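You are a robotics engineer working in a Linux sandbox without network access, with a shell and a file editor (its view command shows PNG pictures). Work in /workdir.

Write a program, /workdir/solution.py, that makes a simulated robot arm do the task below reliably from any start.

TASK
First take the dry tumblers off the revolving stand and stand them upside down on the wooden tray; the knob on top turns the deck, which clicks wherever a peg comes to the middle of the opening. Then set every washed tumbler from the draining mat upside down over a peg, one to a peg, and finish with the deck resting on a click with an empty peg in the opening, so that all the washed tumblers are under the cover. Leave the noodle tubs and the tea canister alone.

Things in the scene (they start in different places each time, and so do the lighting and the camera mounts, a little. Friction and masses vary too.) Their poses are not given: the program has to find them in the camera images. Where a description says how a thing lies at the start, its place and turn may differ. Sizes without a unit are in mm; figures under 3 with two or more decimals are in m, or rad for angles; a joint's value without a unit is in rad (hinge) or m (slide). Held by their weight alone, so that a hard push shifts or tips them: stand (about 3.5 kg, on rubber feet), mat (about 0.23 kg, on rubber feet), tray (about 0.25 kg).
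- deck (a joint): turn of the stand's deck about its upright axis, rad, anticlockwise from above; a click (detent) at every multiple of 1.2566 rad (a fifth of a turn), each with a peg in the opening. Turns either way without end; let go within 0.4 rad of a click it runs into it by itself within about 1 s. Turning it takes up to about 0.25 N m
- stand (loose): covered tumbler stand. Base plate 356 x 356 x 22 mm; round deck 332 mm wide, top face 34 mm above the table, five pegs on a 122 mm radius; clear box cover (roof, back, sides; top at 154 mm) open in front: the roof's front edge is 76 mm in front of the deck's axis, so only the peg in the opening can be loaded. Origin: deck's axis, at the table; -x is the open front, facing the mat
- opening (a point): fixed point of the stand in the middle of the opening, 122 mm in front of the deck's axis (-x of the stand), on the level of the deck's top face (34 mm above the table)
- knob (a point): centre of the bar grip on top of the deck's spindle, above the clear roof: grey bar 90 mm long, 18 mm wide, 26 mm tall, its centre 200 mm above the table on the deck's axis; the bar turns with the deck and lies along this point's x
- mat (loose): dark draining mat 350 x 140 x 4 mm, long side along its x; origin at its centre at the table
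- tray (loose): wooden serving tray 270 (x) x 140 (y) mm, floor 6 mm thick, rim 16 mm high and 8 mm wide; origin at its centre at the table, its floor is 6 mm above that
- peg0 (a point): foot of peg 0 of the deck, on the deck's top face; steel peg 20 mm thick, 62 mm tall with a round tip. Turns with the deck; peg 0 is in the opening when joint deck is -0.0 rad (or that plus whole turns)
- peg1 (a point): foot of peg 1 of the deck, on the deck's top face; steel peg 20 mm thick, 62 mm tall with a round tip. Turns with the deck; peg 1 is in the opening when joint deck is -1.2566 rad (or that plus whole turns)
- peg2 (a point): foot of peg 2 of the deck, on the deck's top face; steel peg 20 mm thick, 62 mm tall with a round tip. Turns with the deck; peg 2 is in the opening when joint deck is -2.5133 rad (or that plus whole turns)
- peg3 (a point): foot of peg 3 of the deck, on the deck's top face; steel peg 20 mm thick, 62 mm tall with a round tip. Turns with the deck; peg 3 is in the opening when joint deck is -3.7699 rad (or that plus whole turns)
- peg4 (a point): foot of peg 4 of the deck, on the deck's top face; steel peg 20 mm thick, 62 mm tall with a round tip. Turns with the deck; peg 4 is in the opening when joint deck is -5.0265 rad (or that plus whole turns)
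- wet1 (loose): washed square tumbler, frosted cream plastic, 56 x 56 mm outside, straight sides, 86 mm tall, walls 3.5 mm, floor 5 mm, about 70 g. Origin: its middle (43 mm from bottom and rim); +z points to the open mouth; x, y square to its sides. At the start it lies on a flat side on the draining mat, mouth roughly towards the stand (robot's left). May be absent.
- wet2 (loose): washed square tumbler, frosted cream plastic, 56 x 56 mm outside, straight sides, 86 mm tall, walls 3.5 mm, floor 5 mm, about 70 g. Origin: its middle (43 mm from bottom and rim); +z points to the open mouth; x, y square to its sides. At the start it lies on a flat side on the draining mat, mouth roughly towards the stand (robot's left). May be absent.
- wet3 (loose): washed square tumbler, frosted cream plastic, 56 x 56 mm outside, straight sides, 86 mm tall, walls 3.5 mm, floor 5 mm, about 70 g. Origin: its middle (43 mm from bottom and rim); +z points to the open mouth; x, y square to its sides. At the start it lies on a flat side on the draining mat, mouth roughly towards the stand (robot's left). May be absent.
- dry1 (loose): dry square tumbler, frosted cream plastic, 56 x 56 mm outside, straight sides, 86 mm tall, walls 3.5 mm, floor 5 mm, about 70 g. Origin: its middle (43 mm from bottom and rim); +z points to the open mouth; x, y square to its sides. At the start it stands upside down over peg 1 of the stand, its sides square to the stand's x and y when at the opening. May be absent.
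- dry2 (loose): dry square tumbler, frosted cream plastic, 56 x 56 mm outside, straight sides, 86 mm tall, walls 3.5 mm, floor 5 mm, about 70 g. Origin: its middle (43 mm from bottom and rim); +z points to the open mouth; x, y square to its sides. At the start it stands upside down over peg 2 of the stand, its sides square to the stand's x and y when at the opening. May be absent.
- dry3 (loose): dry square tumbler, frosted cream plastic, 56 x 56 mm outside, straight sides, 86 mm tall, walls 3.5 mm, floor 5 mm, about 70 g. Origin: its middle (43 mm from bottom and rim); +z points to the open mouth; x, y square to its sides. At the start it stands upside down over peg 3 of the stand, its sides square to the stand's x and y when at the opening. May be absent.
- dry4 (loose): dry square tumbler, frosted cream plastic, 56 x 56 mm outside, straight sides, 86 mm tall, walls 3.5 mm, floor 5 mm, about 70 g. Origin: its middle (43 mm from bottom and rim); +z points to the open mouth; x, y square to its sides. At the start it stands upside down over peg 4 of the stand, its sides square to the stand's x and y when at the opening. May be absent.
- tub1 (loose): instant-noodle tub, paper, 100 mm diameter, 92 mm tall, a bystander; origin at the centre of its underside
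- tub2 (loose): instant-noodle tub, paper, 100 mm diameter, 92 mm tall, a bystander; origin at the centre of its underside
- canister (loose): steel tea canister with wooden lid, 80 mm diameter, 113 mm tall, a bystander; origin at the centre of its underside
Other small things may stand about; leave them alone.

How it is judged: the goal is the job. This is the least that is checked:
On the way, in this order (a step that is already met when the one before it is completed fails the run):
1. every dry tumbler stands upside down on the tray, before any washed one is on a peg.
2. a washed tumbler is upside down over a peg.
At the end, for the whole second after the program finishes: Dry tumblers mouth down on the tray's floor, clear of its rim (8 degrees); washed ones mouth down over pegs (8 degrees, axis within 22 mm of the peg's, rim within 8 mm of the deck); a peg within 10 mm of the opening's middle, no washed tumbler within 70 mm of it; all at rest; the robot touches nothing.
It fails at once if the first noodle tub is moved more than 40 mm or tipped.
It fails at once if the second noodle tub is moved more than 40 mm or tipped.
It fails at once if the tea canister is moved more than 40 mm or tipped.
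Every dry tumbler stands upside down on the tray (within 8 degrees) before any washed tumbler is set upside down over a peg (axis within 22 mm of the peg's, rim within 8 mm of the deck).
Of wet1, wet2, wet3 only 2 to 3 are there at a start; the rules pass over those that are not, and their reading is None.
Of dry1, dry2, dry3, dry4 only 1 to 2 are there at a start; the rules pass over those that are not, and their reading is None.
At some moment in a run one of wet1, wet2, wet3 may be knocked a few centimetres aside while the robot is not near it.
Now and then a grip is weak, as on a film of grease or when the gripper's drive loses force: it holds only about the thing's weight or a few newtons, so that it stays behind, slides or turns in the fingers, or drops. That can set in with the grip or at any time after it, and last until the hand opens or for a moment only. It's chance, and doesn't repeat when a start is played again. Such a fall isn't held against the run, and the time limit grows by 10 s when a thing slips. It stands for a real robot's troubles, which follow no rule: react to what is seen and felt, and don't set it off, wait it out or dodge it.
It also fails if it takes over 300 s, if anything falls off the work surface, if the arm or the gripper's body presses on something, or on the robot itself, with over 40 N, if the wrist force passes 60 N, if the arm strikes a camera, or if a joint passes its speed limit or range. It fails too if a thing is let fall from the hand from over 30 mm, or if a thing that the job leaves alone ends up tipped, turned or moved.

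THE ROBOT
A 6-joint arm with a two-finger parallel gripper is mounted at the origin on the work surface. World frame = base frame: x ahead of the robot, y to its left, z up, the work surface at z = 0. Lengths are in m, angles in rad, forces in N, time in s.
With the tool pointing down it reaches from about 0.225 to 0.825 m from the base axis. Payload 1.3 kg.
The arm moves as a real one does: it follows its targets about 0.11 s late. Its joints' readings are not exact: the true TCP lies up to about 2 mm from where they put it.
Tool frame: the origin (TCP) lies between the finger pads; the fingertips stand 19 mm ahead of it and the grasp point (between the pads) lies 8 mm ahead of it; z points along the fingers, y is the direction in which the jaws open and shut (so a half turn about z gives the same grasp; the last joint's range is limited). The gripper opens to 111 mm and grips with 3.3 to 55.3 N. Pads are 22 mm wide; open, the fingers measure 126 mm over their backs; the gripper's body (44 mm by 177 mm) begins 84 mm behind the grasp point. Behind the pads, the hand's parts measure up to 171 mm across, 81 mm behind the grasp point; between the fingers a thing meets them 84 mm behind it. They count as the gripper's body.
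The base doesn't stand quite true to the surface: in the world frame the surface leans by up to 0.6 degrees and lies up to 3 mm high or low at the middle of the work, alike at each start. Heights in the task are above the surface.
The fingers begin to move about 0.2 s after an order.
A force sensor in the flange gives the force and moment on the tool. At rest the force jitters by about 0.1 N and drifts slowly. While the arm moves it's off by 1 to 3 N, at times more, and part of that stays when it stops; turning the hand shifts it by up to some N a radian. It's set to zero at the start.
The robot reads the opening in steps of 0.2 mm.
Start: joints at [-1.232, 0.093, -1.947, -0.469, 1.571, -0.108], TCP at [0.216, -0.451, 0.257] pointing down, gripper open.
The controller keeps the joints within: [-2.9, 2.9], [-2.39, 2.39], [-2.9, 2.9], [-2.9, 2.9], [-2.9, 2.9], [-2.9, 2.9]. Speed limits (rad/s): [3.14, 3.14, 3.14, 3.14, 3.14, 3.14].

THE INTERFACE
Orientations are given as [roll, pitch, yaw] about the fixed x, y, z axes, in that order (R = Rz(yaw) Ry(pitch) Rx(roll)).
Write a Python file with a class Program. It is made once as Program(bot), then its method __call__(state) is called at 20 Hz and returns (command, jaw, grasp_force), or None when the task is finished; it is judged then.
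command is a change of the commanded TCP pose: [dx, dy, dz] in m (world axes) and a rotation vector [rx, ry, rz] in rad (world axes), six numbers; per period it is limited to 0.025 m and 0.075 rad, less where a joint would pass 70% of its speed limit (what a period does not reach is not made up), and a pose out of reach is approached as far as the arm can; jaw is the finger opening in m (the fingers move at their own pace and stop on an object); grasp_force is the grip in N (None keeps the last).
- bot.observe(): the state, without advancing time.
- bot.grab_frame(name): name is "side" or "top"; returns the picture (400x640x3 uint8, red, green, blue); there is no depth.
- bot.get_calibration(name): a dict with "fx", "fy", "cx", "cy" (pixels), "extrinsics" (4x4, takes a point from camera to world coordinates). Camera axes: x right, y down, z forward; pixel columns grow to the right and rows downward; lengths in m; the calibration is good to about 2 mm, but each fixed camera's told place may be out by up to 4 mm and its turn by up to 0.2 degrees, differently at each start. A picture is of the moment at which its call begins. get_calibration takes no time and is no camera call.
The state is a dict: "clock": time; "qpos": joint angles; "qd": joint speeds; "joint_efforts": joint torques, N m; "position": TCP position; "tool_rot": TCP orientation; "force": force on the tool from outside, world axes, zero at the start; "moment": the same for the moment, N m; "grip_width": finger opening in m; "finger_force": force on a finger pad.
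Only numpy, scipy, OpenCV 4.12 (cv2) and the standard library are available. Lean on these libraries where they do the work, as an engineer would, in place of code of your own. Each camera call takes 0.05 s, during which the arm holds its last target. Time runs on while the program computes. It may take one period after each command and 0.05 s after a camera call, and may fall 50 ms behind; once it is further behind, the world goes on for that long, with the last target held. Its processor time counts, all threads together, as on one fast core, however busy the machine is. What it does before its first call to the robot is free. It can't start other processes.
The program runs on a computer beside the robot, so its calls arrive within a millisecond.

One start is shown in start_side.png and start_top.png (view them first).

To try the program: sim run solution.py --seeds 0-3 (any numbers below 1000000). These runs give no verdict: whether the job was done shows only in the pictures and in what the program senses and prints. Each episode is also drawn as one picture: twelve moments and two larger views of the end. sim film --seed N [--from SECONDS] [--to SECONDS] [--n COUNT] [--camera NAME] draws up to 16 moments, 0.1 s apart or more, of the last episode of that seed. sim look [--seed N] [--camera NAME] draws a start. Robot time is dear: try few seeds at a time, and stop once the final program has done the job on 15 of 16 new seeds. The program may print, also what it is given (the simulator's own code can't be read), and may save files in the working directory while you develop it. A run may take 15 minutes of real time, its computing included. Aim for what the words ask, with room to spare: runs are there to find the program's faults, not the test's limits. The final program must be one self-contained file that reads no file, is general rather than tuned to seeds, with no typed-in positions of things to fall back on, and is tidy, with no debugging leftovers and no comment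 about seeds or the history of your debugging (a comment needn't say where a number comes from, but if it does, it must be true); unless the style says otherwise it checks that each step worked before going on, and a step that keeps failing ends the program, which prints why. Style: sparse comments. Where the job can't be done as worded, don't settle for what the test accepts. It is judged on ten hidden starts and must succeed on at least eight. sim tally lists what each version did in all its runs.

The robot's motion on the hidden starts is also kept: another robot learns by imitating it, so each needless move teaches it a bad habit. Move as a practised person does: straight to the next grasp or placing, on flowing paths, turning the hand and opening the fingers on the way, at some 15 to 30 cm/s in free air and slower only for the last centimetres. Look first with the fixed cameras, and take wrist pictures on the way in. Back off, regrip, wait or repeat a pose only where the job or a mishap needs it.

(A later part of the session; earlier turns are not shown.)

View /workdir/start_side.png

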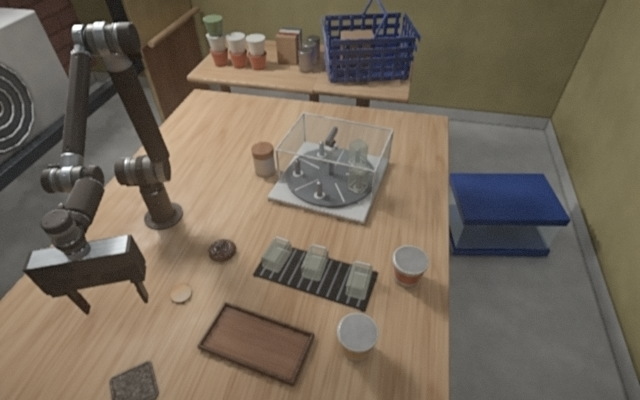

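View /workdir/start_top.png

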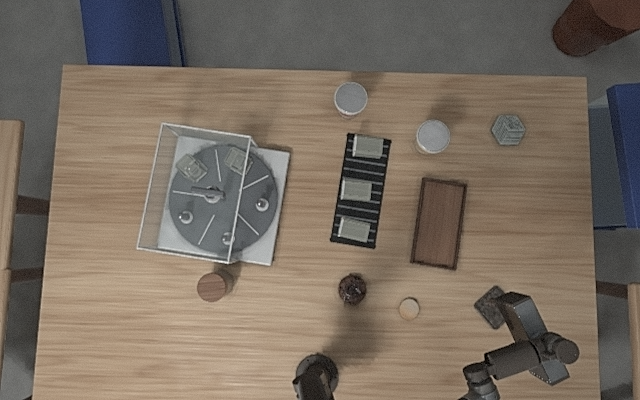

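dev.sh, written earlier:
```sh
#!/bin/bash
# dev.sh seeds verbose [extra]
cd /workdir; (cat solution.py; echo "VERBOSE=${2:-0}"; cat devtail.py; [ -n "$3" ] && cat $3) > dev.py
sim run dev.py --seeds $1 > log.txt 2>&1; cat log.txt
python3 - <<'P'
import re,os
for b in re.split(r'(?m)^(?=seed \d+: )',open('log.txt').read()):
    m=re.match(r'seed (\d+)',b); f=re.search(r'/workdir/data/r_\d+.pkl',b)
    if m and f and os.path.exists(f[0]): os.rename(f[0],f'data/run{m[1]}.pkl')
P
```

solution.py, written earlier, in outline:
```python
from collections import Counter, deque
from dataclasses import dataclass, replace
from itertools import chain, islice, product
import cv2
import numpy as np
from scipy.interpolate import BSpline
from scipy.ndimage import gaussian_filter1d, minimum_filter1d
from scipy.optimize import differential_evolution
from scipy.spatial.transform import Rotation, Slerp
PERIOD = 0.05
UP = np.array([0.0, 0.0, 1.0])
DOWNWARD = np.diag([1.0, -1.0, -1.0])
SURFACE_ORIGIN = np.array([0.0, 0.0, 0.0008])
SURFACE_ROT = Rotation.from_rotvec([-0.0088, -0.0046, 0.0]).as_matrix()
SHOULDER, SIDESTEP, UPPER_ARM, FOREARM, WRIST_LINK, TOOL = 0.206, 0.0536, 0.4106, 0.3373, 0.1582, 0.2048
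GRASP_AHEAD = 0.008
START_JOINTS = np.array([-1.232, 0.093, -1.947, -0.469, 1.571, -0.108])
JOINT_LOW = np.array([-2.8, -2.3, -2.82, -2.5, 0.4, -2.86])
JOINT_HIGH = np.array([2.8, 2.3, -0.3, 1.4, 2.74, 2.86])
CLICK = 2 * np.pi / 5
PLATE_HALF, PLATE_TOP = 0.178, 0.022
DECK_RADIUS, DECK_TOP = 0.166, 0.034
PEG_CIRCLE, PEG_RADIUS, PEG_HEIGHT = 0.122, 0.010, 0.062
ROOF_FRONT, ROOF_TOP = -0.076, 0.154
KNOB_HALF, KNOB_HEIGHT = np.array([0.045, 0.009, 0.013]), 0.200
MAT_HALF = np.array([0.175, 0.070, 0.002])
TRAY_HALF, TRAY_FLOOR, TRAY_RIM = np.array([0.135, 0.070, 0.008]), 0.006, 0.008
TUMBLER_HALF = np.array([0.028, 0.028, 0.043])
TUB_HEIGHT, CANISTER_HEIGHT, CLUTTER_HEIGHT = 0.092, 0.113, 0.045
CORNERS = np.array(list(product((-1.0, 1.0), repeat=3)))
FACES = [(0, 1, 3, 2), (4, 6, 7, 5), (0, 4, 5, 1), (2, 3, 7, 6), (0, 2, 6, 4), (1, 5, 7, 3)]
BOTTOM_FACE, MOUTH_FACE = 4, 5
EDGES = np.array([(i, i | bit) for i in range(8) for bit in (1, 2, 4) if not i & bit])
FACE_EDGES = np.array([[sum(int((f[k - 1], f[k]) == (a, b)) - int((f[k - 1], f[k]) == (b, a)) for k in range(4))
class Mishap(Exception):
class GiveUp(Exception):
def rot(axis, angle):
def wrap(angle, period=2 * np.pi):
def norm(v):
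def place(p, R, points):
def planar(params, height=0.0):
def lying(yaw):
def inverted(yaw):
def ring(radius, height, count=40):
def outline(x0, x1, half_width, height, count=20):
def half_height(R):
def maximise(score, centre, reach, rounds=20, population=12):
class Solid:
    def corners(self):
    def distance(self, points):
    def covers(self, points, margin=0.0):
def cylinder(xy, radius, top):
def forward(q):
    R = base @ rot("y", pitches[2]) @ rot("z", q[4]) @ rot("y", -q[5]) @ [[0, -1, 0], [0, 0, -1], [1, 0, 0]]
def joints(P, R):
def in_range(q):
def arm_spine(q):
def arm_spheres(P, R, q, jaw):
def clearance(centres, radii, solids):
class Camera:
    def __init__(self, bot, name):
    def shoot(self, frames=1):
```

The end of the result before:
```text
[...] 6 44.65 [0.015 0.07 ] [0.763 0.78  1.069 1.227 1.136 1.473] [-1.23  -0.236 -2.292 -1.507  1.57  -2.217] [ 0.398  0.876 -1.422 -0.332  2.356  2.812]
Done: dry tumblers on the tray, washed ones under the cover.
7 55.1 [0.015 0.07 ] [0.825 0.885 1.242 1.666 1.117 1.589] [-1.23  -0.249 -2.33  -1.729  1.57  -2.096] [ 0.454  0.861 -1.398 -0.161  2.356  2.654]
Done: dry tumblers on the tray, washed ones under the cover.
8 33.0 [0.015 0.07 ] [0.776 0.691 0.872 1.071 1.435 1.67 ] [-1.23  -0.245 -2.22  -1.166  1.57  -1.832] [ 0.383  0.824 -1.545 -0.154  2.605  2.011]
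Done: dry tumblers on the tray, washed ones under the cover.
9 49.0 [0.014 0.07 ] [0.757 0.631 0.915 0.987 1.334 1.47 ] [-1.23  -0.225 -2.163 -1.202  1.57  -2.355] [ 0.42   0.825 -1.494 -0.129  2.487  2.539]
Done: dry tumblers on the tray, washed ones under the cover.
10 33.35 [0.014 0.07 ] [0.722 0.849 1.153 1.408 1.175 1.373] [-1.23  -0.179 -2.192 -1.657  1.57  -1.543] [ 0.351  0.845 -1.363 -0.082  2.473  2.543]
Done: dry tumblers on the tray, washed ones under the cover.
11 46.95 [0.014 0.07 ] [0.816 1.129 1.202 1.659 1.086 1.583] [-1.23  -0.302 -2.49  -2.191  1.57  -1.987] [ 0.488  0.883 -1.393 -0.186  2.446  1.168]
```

```bash
cd /workdir; ./dev.sh 0 1
```

```text
seed 0: ran (69.47 s, 1.62 s of it while the program computed)
  peaks (forces smoothed over 0.04 s; joint_speed as a share of its limit): {'wrist_N': 20.13, 'joint_speed': 0.55}
  printed:
      0.0 path [0.536 0.291 0.203] 3.6 zmax 0.272 4ms
      4.3 track True False 1 [0.631 0.214 0.077] [0.655 1.   ] 1ms
      4.3 track True False 4 [0.414 0.298 0.077] [0.742 0.489] 4ms
      6.0 shift [-2.648 -1.556  0.   ]
      6.0 track True True None [ 0.438 -0.086  0.032] [0.901 1.   ] 19ms
      6.0 track True True None [ 0.673 -0.052  0.032] [0.897 1.   ] 19ms
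      6.0 track True True None [ 0.56  -0.049  0.032] [0.905 1.   ] 19ms
      6.0 track True False 1 [0.489 0.176 0.077] [0.751 0.743] 2ms
      6.0 track True False 4 [0.502 0.407 0.077] [0.261 0.317] 0ms
      6.0 grasp [0.489 0.176 0.081] 0.0 0.088 2.8 87ms
      6.0 path [0.489 0.176 0.081] 2.2 zmax 0.276 8ms
      8.7 path [ 0.429 -0.333  0.053] 3.8 zmax 0.179 4ms
      11.7 grip [0.    0.    0.004] -> [0. 0. 0.] (array([ 0.091, -0.002,  0.009]), np.float64(149.65307068483187), np.float64(137.65535439513744)) 15ms
      12.7 release short -0.1
      12.8 path [0.534 0.289 0.203] 3.35 zmax 0.255 2ms
      16.4 track True False 4 [0.502 0.407 0.077] [0.285 0.329] 0ms
      19.0 shift [-0.168 -0.139  0.   ]
      19.0 track True True None [ 0.438 -0.086  0.032] [0.902 1.   ] 17ms
      19.0 track True True None [ 0.673 -0.052  0.032] [0.898 1.   ] 16ms
      19.0 track True True None [ 0.56  -0.049  0.032] [0.906 1.   ] 16ms
      19.0 track True False None [ 0.431 -0.337  0.049] [0.796 1.   ] 16ms
      19.0 track True False 4 [0.489 0.175 0.077] [0.739 0.769] 0ms
      19.0 grasp [0.489 0.175 0.081] 0.0 0.088 2.8 51ms
      19.0 path [0.489 0.175 0.081] 2.2 zmax 0.276 4ms
    19.5 s: the hand bumped into something
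      20.2 track True True None [ 0.438 -0.086  0.032] [0.901 1.   ] 18ms
      20.2 track True True None [ 0.673 -0.052  0.032] [0.898 1.   ] 20ms
      20.2 track True True None [ 0.56  -0.049  0.032] [0.906 1.   ] 15ms
      20.2 track True False None [ 0.431 -0.337  0.049] [0.796 1.   ] 16ms
      20.2 track True False 4 [0.489 0.175 0.077] [0.747 0.758] 4ms
      20.2 grasp [0.489 0.175 0.081] 0.0 0.088 2.9 52ms
      20.2 path [0.489 0.175 0.081] 2.0 zmax 0.274 8ms
      22.5 path [ 0.547 -0.351  0.053] 3.85 zmax 0.179 4ms
      25.6 grip [0.    0.    0.004] -> [0. 0. 0.] (array([ 0.135, -0.004,  0.01 ]), np.float64(137.29741747158315), np.float64(124.92249868647215)) 14ms
      26.6 release short 0.1
      26.7 grasp [ 0.438 -0.09   0.032] -38.0 0.088 6.2 34ms
      26.7 path [ 0.438 -0.09   0.032] 2.65 zmax 0.141 4ms
      28.7 track True True None [ 0.438 -0.086  0.032] [0.922 0.494] 20ms
      29.7 path [0.489 0.175 0.081] 4.3 zmax 0.175 4ms
      32.9 grip [-0.654 -0.002  0.003] -> [0. 0. 0.] (array([-0.011, -0.002,  0.003]), np.float64(235.4531626767183), np.float64(232.37053061147512)) 18ms
      34.2 release short 1.6
      34.3 path [0.533 0.289 0.203] 2.25 zmax 0.275 7ms
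      36.8 track True True 4 [0.49  0.176 0.077] [0.752 0.75 ] 0ms
      38.5 shift [-0.074 -0.112  0.   ]
      38.5 track True True 4 [0.413 0.295 0.077] [0.742 0.49 ] 1ms
      38.5 track True True None [ 0.673 -0.052  0.032] [0.901 1.   ] 16ms
      38.5 track True True None [ 0.56  -0.049  0.032] [0.906 1.   ] 16ms
      38.5 track True False None [ 0.431 -0.337  0.049] [0.796 1.   ] 16ms
      38.5 track True False None [ 0.546 -0.355  0.049] [0.799 1.001] 16ms
      38.5 grasp [ 0.561 -0.053  0.032] -45.0 0.088 7.0 20ms
      38.5 path [ 0.561 -0.053  0.032] 3.3 zmax 0.268 8ms
    39.0 s: the hand bumped into something
      39.7 track True True 4 [0.413 0.295 0.077] [0.734 0.49 ] 0ms
      39.7 track True True None [ 0.673 -0.052  0.032] [0.899 1.   ] 16ms
      39.7 track True True None [ 0.56  -0.049  0.032] [0.907 1.   ] 16ms
      39.7 track True False None [ 0.431 -0.337  0.049] [0.795 1.   ] 19ms
      39.7 track True False None [ 0.546 -0.355  0.049] [0.799 1.001] 16ms
      39.7 grasp [ 0.561 -0.053  0.032] -45.0 0.088 7.1 20ms
      39.7 path [ 0.561 -0.053  0.032] 3.1 zmax 0.265 8ms
      42.1 track True True None [ 0.56  -0.048  0.032] [0.881 0.652] 18ms
      43.2 path [0.489 0.175 0.081] 4.25 zmax 0.175 4ms
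      46.3 grip [-0.785 -0.003  0.003] -> [0. 0. 0.] (array([-0.087, -0.003,  0.001]), np.float64(245.04801563323457), np.float64(240.40519392682967)) 16ms
      47.5 release short 3.5
      47.6 path [0.533 0.289 0.203] 1.9 zmax 0.257 3ms
      49.8 track True True 4 [0.413 0.295 0.077] [0.754 0.476] 0ms
      49.8 track True True 0 [0.49  0.177 0.077] [0.76  0.721] 0ms
      51.5 shift [-0.082 -0.029  0.   ]
      51.5 track False True 4 [0.502 0.406 0.077] [0.25  0.328] 0ms
      51.5 track True True None [ 0.673 -0.052  0.032] [0.9 1. ] 19ms
      51.5 track True True 0 [0.413 0.296 0.077] [0.747 0.489] 0ms
      51.5 track True False None [ 0.431 -0.337  0.049] [0.796 1.   ] 20ms
      51.5 track True False None [ 0.546 -0.355  0.049] [0.799 1.001] 16ms
    51.5 s: a tumbler is not where it should be
      52.6 track False True 4 [0.502 0.406 0.077] [0.225 0.347] 0ms
      52.6 track True True None [ 0.673 -0.052  0.032] [0.899 1.   ] 15ms
      52.6 track True True 0 [0.413 0.296 0.077] [0.746 0.489] 4ms
      52.6 track True False None [ 0.431 -0.337  0.049] [0.796 1.   ] 20ms
      52.6 track True False None [ 0.546 -0.355  0.049] [0.799 1.001] 16ms
      52.6 path [0.29 0.   0.26] 1.85 zmax 0.290 4ms
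      54.8 track True True 4 [0.502 0.406 0.077] [0.391 0.966] 0ms
      54.8 track False True None [ 0.673 -0.052  0.032] [0.056 1.   ] 20ms
      54.8 track True True 0 [0.413 0.296 0.077] [0.654 0.986] 0ms
      54.8 track True False None [ 0.431 -0.337  0.049] [0.796 1.   ] 20ms
      54.8 track True False None [ 0.546 -0.355  0.049] [0.799 1.001] 16ms
      54.8 locate True [ 0.594 -0.042  0.032] [0.111 0.994 0.   ] None [0.891 1.   ] (array([ 0.595, -0.045,  0.03 ]), [np.float64(649.839351809145), np.float64(530.2580090877518)], (np.float64(652.1258876850961), array([ 0.594, -0.042,  0.031]), array([[-0.009, -0.994,  0.108],
           [ 0.096,  0.106,  0.99 ],
           [-0.995,  0.02 ,  0.095]]))) 228ms
      54.8 grasp [ 0.593 -0.046  0.032] -45.0 0.088 7.1 12ms
      54.8 path [ 0.593 -0.046  0.032] 2.55 zmax 0.274 4ms
      56.9 track True True None [ 0.593 -0.04   0.032] [0.884 0.876] 19ms
      58.0 path [0.489 0.175 0.081] 4.35 zmax 0.175 4ms
      61.2 grip [-0.785 -0.003  0.003] -> [0. 0. 0.] (array([-0.057, -0.003,  0.003]), np.float64(240.30287375994925), np.float64(237.44800988837784)) 14ms
      62.4 release short 3.4
      62.5 path [0.533 0.289 0.203] 2.65 zmax 0.275 6ms
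      65.4 track True True 4 [0.502 0.406 0.077] [0.235 0.292] 1ms
      65.4 track True True 0 [0.413 0.296 0.077] [0.758 0.474] 0ms
      65.4 track True True 1 [0.489 0.177 0.077] [0.764 0.723] 4ms
      67.1 shift [-0.011 -0.025  0.   ]
      67.1 track True True 4 [0.634 0.355 0.077] [0.546 0.532] 0ms
      67.1 track True True 0 [0.502 0.406 0.077] [0.297 0.353] 0ms
      67.1 track True False None [ 0.431 -0.337  0.049] [0.796 1.   ] 24ms
      67.1 track True False None [ 0.546 -0.355  0.049] [0.8   1.001] 20ms
      67.1 track True True 1 [0.413 0.296 0.077] [0.748 0.489] 0ms
      67.9 track True True 4 [0.634 0.355 0.077] [0.546 0.579] 0ms
      67.9 track True True 0 [0.502 0.406 0.077] [0.343 0.372] 3ms
      67.9 track True False None [ 0.431 -0.337  0.049] [0.796 1.   ] 20ms
      67.9 track True False None [ 0.546 -0.355  0.049] [0.8   1.001] 20ms
      67.9 track True True 1 [0.413 0.296 0.077] [0.743 0.489] 4ms
    Done: dry tumblers on the tray, washed ones under the cover.
    /workdir/data/r_6962.pkl
seed 0 drawn, picture: /workdir/pics/film_16_0.png
1 run
```

View /workdir/pics/film_16_0.png

```bash
cd /workdir; cat > lg.py <<'E'
import sys,pickle
from solution import *
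np.set_printoptions(precision=1,suppress=True,linewidth=200)
L=pickle.load(open(f'data/run{sys.argv[1]}.pkl','rb'))
for a,b in zip(sys.argv[2::2],sys.argv[3::2]):
  print()
  for st,p,R,j in L['log']:
    if float(a)<=st['clock']<=float(b):
        m,Rm=hand_pose(st);print('%.2f'%st['clock'],p*1e3,(m-p)*1e3,'rot %.3f'%Rotation.from_matrix(Rm@R.T).magnitude(),'F',st['force'],'w %.1f/%.0f ff %.1f'%(st['grip_width']*1e3,j*1e3,st['finger_force']))
E
python3 lg.py 0 3.9 6.6 17.5 19.7 33.3 34.6
```

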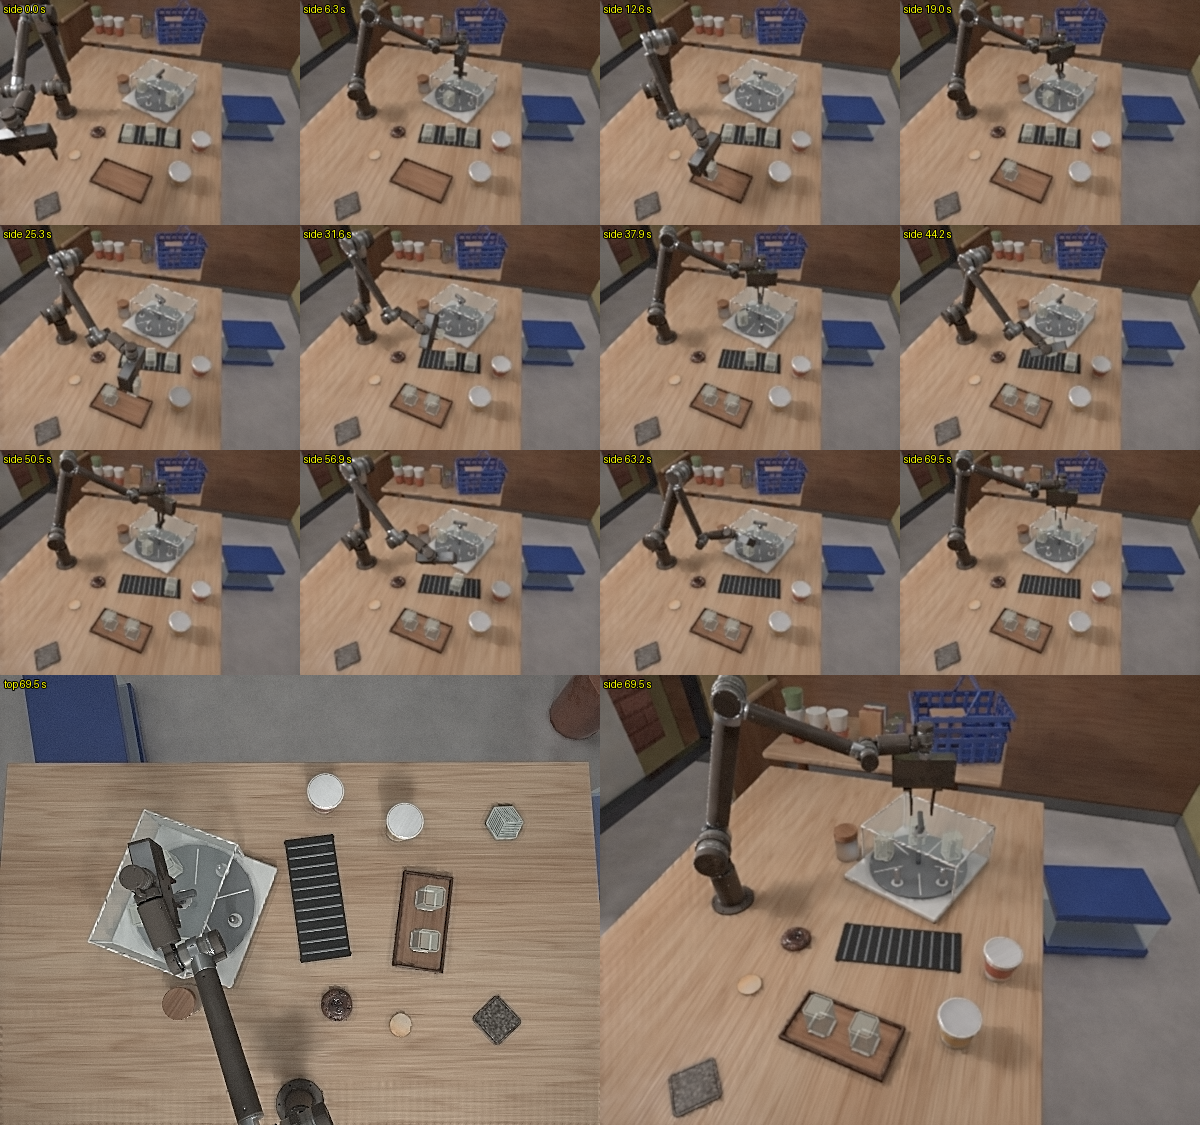

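```text

3.93 [536.2 290.9 222.2] [-3.4  3.4 20.3] rot 0.010 F [-8.6 -9.6 -1.5] w 53.9/54 ff 0.0
3.98 [536.2 290.9 217.6] [ 0.4  2.6 21.1] rot 0.009 F [ -7.5 -10.3   0.8] w 53.9/54 ff 0.0
4.03 [536.2 290.9 213.5] [ 2.5  1.1 20.5] rot 0.011 F [ -7.6 -10.1   0.9] w 53.9/54 ff 0.0
4.08 [536.2 290.9 209.9] [ 3.4 -0.8 18.2] rot 0.010 F [ -7.  -11.4   0.1] w 53.9/54 ff 0.0
4.13 [536.2 290.9 206.7] [ 4.3 -4.  15.4] rot 0.015 F [ -6.1 -14.5  -0.4] w 53.9/54 ff 0.0
4.18 [536.2 290.9 204.4] [ 2.2 -0.6 12.5] rot 0.007 F [ -7.2 -11.7  -0.4] w 53.9/54 ff 0.0
4.23 [536.2 290.9 203. ] [ 1.8 -0.5  9.5] rot 0.004 F [ -7.2 -11.4   0.1] w 53.9/54 ff 0.0
4.28 [536.2 290.9 203. ] [ 1.6 -1.   5.9] rot 0.008 F [ -7.2 -10.7  -0.4] w 53.9/0 ff 0.0
4.33 [536.5 290.7 203. ] [ 0.7 -0.3  3.1] rot 0.004 F [ -7.8 -10.7  -0.5] w 53.9/0 ff 0.0
4.48 [536.6 290.9 203. ] [0.3 0.4 1. ] rot 0.005 F [ -7.4 -10.6  -0.1] w 53.9/0 ff 0.0
4.53 [536.7 290.9 203. ] [0.4 0.  0.9] rot 0.005 F [ -7.3 -10.5  -0.1] w 50.5/0 ff 0.0
4.58 [536.9 290.8 203. ] [ 0.4 -0.3  0.6] rot 0.005 F [ -7.3 -10.7  -0.1] w 44.2/0 ff 0.0
4.63 [537.1 290.6 203. ] [ 0.4 -0.5  0.3] rot 0.005 F [ -7.4 -10.5  -0. ] w 36.8/0 ff 0.0
4.68 [537.3 290.3 203. ] [ 0.5 -0.7  0.1] rot 0.003 F [ -7.7 -11.1   0.3] w 29.1/0 ff 0.0
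4.73 [536.8 290.5 203. ] [-1.1  0.7 -0.3] rot 0.010 F [-16.3 -12.9   5.6] w 21.2/0 ff 4.3
4.78 [536.1 291.  203. ] [-1.7  1.  -0.4] rot 0.013 F [-20.5 -19.7   8.8] w 17.8/0 ff 35.0
4.83 [535.6 291.3 203. ] [-1.2  0.7 -0.5] rot 0.030 F [-17.8 -18.5   7.9] w 17.8/0 ff 35.1
4.88 [535.2 291.5 203. ] [-0.8  0.5 -0.5] rot 0.059 F [-19.5 -16.8   8.6] w 17.8/0 ff 35.0
4.93 [535.  291.6 203. ] [-0.6  0.3 -0.5] rot 0.095 F [-19.  -15.2   8.9] w 17.8/0 ff 35.0
4.98 [534.8 291.7 203. ] [-0.4  0.2 -0.5] rot 0.132 F [-15.7 -16.9   8.3] w 17.8/0 ff 35.1
5.03 [534.7 291.8 203. ] [-0.2  0.1 -0.5] rot 0.169 F [-16.  -16.2   8.3] w 17.8/0 ff 35.0
5.08 [534.7 291.8 203. ] [-0.   0.  -0.5] rot 0.190 F [-16.8 -14.7   7.9] w 17.8/0 ff 35.0
5.13 [534.7 291.8 203. ] [ 0.  -0.  -0.5] rot 0.205 F [-16.2 -14.6   7. ] w 17.8/0 ff 35.0
5.18 [534.7 291.8 203. ] [ 0.1 -0.1 -0.5] rot 0.214 F [-14.6 -14.9   7. ] w 17.8/0 ff 35.1
5.23 [534.8 291.7 203. ] [ 0.2 -0.1 -0.5] rot 0.215 F [-13.7 -13.4   6.9] w 17.8/0 ff 35.1
5.28 [534.9 291.6 203. ] [ 0.3 -0.2 -0.4] rot 0.216 F [-13.2 -12.5   6.3] w 17.8/0 ff 35.1
5.33 [535.1 291.5 203. ] [ 0.3 -0.2 -0.5] rot 0.216 F [-12.9 -11.6   5.8] w 17.8/0 ff 35.1
5.38 [535.2 291.4 203. ] [ 0.3 -0.3 -0.4] rot 0.215 F [-12.6 -10.7   6. ] w 17.8/0 ff 35.1
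5.43 [535.3 291.3 203. ] [ 0.3 -0.3 -0.4] rot 0.214 F [-12.2 -10.9   5.5] w 17.8/0 ff 35.1
5.48 [535.4 291.1 203. ] [ 0.3 -0.3 -0.4] rot 0.213 F [-12.1 -10.8   5.5] w 17.8/0 ff 35.1
5.53 [535.6 291.  203. ] [ 0.3 -0.4 -0.4] rot 0.211 F [-11.3 -10.2   5.7] w 17.8/0 ff 35.1
5.58 [535.7 290.8 203. ] [ 0.3 -0.4 -0.4] rot 0.209 F [-11.9  -9.6   5.8] w 17.8/0 ff 35.1
5.63 [535.8 290.6 203. ] [ 0.2 -0.4 -0.4] rot 0.208 F [-12.   -8.9   5.4] w 17.8/0 ff 35.1
5.68 [535.9 290.4 203. ] [ 0.2 -0.4 -0.4] rot 0.203 F [-10.9  -8.8   6.2] w 17.8/0 ff 35.1
5.73 [536.  290.2 203. ] [ 0.2 -0.5 -0.4] rot 0.185 F [-10.8  -9.5   6.8] w 17.8/0 ff 35.2
5.78 [536. 290. 203.] [ 0.2 -0.5 -0.5] rot 0.155 F [-11.5  -9.8   6.4] w 17.8/0 ff 35.2
5.83 [536.1 289.8 203. ] [ 0.1 -0.5 -0.5] rot 0.125 F [-11.6  -9.3   5.9] w 17.8/0 ff 35.2
5.88 [536.2 289.6 203. ] [ 0.1 -0.4 -0.5] rot 0.090 F [-12.   -9.6   6.9] w 17.8/0 ff 35.2
5.93 [536.2 289.5 203. ] [ 0.1 -0.4 -0.5] rot 0.062 F [-12.   -8.6   7. ] w 17.8/0 ff 35.2
5.98 [536.2 289.5 203. ] [ 0.1 -0.5 -0.5] rot 0.036 F [-12.8  -8.5   7.3] w 17.8/54 ff 35.2
6.03 [536.2 289.5 203. ] [ 0.1 -0.5 -0.5] rot 0.020 F [-13.   -8.5   7.1] w 17.8/54 ff 35.2
6.33 [536.2 289.5 203. ] [-0.6  1.9 -1. ] rot 0.005 F [-6.8 -2.4  0.9] w 33.7/54 ff 0.0
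6.38 [536.2 289.5 203. ] [-0.6  1.9 -1.3] rot 0.005 F [-5.7 -1.8  0. ] w 41.6/54 ff 0.0
6.42 [536.2 289.5 204.4] [-1.3  1.8 -3.4] rot 0.005 F [-8.2 -2.9 -1.3] w 48.9/54 ff 0.0
6.47 [536.2 289.5 206.9] [-0.6  2.  -5. ] rot 0.002 F [-6.8 -1.9  0.5] w 52.3/54 ff 0.0
6.53 [536.2 289.5 211.7] [-0.5  1.8 -9.9] rot 0.002 F [-6.6 -2.4  0.2] w 53.3/54 ff 0.0
6.58 [536.2 289.5 218.5] [ -1.5   1.1 -17.8] rot 0.007 F [-7.5 -2.5 -0.4] w 53.7/54 ff 0.0

17.52 [534.4 289.5 203. ] [-0.1  0.2 -0.1] rot 0.214 F [-8.4 -4.9 -0.4] w 17.8/0 ff 35.0
17.57 [534.4 289.6 203. ] [-0.1  0.2 -0.1] rot 0.212 F [-8.8 -5.8 -0.1] w 17.8/0 ff 35.0
17.62 [534.4 289.7 203. ] [-0.1  0.2 -0.1] rot 0.211 F [-8.4 -6.5  0. ] w 17.8/0 ff 35.0
17.68 [534.3 289.8 203. ] [-0.1  0.2 -0.1] rot 0.209 F [-9.2 -7.1  0.8] w 17.8/0 ff 35.0
17.73 [534.3 289.8 203. ] [-0.1  0.2 -0.1] rot 0.207 F [-9.5 -8.5  0.8] w 17.8/0 ff 35.0
17.77 [534.2 289.9 203. ] [-0.2  0.2 -0.1] rot 0.202 F [-9.1 -9.   0.9] w 17.8/0 ff 35.0
17.82 [534.1 290.  203. ] [-0.2  0.2 -0.1] rot 0.193 F [ -8.5 -10.1   1.7] w 17.8/0 ff 35.0
17.88 [534.  290.1 203. ] [-0.2  0.2 -0.1] rot 0.191 F [ -8.7 -10.5   1.2] w 17.8/0 ff 35.0
17.93 [534.  290.2 203. ] [-0.2  0.2 -0.1] rot 0.198 F [ -9.4 -10.7   2.3] w 17.8/0 ff 35.0
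17.98 [533.9 290.2 203. ] [-0.2  0.1 -0.1] rot 0.207 F [-10.  -11.5   2.8] w 17.8/0 ff 35.0
18.02 [533.8 290.3 203. ] [-0.2  0.1 -0.1] rot 0.214 F [-10.3 -12.4   2.4] w 17.8/0 ff 35.0
18.07 [533.7 290.3 203. ] [-0.2  0.1 -0.1] rot 0.212 F [-10.1 -12.4   3.1] w 17.8/0 ff 35.0
18.12 [533.7 290.4 203. ] [-0.2  0.1 -0.1] rot 0.216 F [-10.8 -13.4   3. ] w 17.8/0 ff 35.0
18.18 [533.6 290.4 203. ] [-0.2  0.1 -0.1] rot 0.217 F [-11.1 -14.5   3. ] w 17.8/0 ff 35.0
18.23 [533.5 290.4 203. ] [-0.2  0.1 -0.1] rot 0.217 F [-11.6 -15.9   4.1] w 17.8/0 ff 35.0
18.27 [533.4 290.5 203. ] [-0.2  0.1 -0.1] rot 0.218 F [-11.2 -15.8   4.6] w 17.8/0 ff 35.1
18.32 [533.3 290.5 203. ] [-0.2  0.  -0.2] rot 0.218 F [-11.3 -16.3   5.8] w 17.8/0 ff 35.0
18.38 [533.2 290.5 203. ] [-0.2  0.  -0.1] rot 0.217 F [-11.5 -16.5   6.6] w 17.8/0 ff 35.0
18.43 [533.1 290.5 203. ] [-0.2  0.  -0.2] rot 0.216 F [-12.9 -17.3   6.7] w 17.8/0 ff 35.0
18.48 [533.  290.5 203. ] [-0.2 -0.  -0.2] rot 0.214 F [-12.2 -18.3   6.1] w 17.8/0 ff 35.0
18.52 [532.9 290.5 203. ] [-0.2  0.  -0.2] rot 0.212 F [-12.9 -19.3   7.2] w 17.8/0 ff 35.0
18.57 [532.8 290.5 203. ] [-0.2 -0.  -0.1] rot 0.210 F [-13.  -19.2   8.2] w 17.8/0 ff 35.0
18.62 [532.7 290.5 203. ] [-0.2 -0.  -0.2] rot 0.209 F [-13.2 -18.8   7.7] w 17.8/0 ff 35.0
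18.68 [532.7 290.4 203. ] [-0.2 -0.1 -0.2] rot 0.204 F [-12.3 -20.2   9.3] w 17.8/0 ff 35.0
18.73 [532.6 290.4 203. ] [-0.2 -0.1 -0.2] rot 0.187 F [-12.9 -20.5   9.9] w 17.8/0 ff 35.0
18.77 [532.5 290.4 203. ] [-0.2 -0.1 -0.2] rot 0.156 F [-12.6 -21.1  11.4] w 17.8/0 ff 35.0
18.82 [532.4 290.3 203. ] [-0.2 -0.1 -0.2] rot 0.112 F [-13.  -20.2  11.3] w 17.8/0 ff 35.0
18.88 [532.3 290.3 203. ] [-0.2 -0.1 -0.2] rot 0.084 F [-12.8 -20.9  11.7] w 17.8/0 ff 35.0
18.93 [532.3 290.2 203. ] [-0.1 -0.1 -0.2] rot 0.064 F [-12.3 -21.6  12.3] w 17.8/0 ff 35.0
18.98 [532.3 290.2 203. ] [-0.2 -0.1 -0.2] rot 0.038 F [-13.1 -21.7  12.3] w 17.8/54 ff 35.0
19.02 [532.3 290.2 203. ] [-0.2 -0.1 -0.2] rot 0.020 F [-12.7 -21.8  12.6] w 17.8/54 ff 35.0
19.28 [532.3 290.2 203. ] [-0.6  0.3 -2.4] rot 0.006 F [ -1.4 -14.3  -1.3] w 28.9/54 ff 0.0
19.33 [532.3 290.2 203. ] [ 0.   1.1 -1.2] rot 0.005 F [ -0.3 -13.8   0.2] w 36.4/54 ff 0.0
19.38 [532.3 290.2 204.4] [ 0.2  0.5 -3.2] rot 0.003 F [  1.1 -13.3  -0.1] w 44.0/54 ff 0.0
19.43 [532.  290.3 200.6] [0. 0. 0.] rot 0.005 F [ -0.6 -13.9  -0.9] w 50.5/54 ff 0.0
19.48 [532.  290.3 201.9] [ 0.8  0.  -0.2] rot 0.003 F [  0.5 -13.6   0.5] w 52.7/54 ff 0.0
19.53 [532.  290.3 204.2] [ 0.9 -0.1 -2.8] rot 0.003 F [  0.9 -13.4   0.3] w 53.5/54 ff 0.0
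19.58 [532.  290.3 208.5] [ 0.1  0.1 -7.8] rot 0.004 F [  0.2 -13.7  -0.6] w 53.9/54 ff 0.0
19.63 [532.  290.3 214.6] [  0.6   0.4 -13.3] rot 0.003 F [  1.1 -13.    0.5] w 53.9/54 ff 0.0
19.68 [532.  290.3 221.6] [ -0.8  -0.2 -20.5] rot 0.007 F [  0.6 -13.1  -0.3] w 53.9/54 ff 0.0

33.31 [489.2 175.5 104.3] [ 1.2  0.8 15.9] rot 0.011 F [-6.3 -8.5 -4.1] w 56.0/0 ff 20.0
33.36 [489.2 175.5 100.9] [ 1.2  0.7 13.7] rot 0.010 F [-6.  -9.5 -3.5] w 56.0/0 ff 20.0
33.41 [489.2 175.5  98. ] [ 1.3  0.5 11.8] rot 0.009 F [-6.5 -9.3 -4.1] w 56.0/0 ff 20.0
33.46 [489.2 175.5  95.6] [ 1.5  0.1 10.1] rot 0.009 F [-6.5 -8.4 -4.3] w 56.0/0 ff 20.0
33.51 [489.2 175.5  93.6] [ 1.6 -0.3  8.7] rot 0.007 F [-7.1 -8.7 -3.8] w 56.0/0 ff 20.0
33.56 [489.2 175.5  91.9] [ 1.6 -0.8  7.3] rot 0.006 F [-6.3 -9.6 -3.8] w 56.0/0 ff 20.0
33.61 [489.2 175.5  90.3] [ 1.5 -1.1  6.2] rot 0.005 F [-5.9 -9.5 -3.8] w 56.0/0 ff 20.0
33.66 [489.2 175.5  88.9] [ 1.2 -0.6  5.4] rot 0.004 F [-6.4 -9.1 -3.7] w 56.0/0 ff 20.0
33.71 [489.2 175.5  87.7] [ 1.  -0.6  4.8] rot 0.003 F [-6.5 -8.9 -3.6] w 56.0/0 ff 20.0
33.76 [489.2 175.5  86.4] [ 1.  -0.8  4.4] rot 0.003 F [-6.5 -9.1 -4.1] w 56.0/0 ff 20.0
33.81 [489.2 175.5  85.1] [ 0.9 -0.7  4.1] rot 0.002 F [-6.  -9.1 -3.4] w 56.0/0 ff 20.0
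33.86 [489.2 175.5  83.9] [ 0.8 -0.7  4. ] rot 0.002 F [-6.4 -9.3 -3.4] w 56.0/0 ff 20.0
33.91 [489.2 175.5  82.7] [ 0.8 -0.6  3.8] rot 0.002 F [-6.4 -9.7 -3.3] w 56.0/0 ff 20.0
33.96 [489.2 175.5  81.4] [ 0.6 -0.4  3.8] rot 0.001 F [-6.7 -9.4 -3.5] w 56.0/0 ff 20.0
34.01 [489.2 175.5  80.2] [ 0.5 -0.3  3.7] rot 0.001 F [-6.5 -9.4 -3.5] w 56.0/0 ff 20.0
34.06 [489.2 175.5  78.9] [ 0.5 -0.1  3.9] rot 0.001 F [-6.4 -9.6 -2.8] w 56.0/0 ff 20.0
34.11 [489.2 175.5  77.7] [0.9 0.2 4.9] rot 0.016 F [ -6.8 -10.   -0.4] w 56.0/0 ff 20.0
34.16 [490.4 176.3  82.6] [0. 0. 0.] rot 0.013 F [ -7.8 -10.3   2.3] w 56.0/0 ff 19.9
34.21 [490.4 176.3  82.6] [0.3 0.7 0.1] rot 0.015 F [ -6.7 -10.3   3. ] w 56.0/76 ff 19.9
34.26 [490.4 176.3  82.6] [-0.2  1.2  0. ] rot 0.015 F [ -7.7 -10.8   3. ] w 56.0/76 ff 19.9
34.31 [490.4 176.3  82.6] [-0.7  2.1 -0. ] rot 0.018 F [ -6.8 -10.    2.3] w 56.0/76 ff 19.9
34.36 [490.4 176.3  82.6] [-1.2  2.8 -0.1] rot 0.020 F [ -6.6 -10.    2.7] w 56.0/76 ff 19.9
34.41 [490.4 176.3  82.6] [-1.3  2.9 -0.1] rot 0.021 F [ -6.5 -10.2   2.8] w 56.0/76 ff 19.9
34.46 [490.4 176.3  82.6] [-2.2 -0.7 -5.4] rot 0.013 F [ -5.9 -12.   -6.6] w 59.4/76 ff 0.0
34.51 [490.4 176.3  84. ] [-2.2 -0.5 -6.6] rot 0.014 F [ -6.3 -10.3  -5.1] w 65.9/76 ff 0.0
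34.56 [490.4 176.3  86.5] [-1.6 -0.2 -7.6] rot 0.009 F [-6.9 -9.4 -3. ] w 72.1/76 ff 0.0
```

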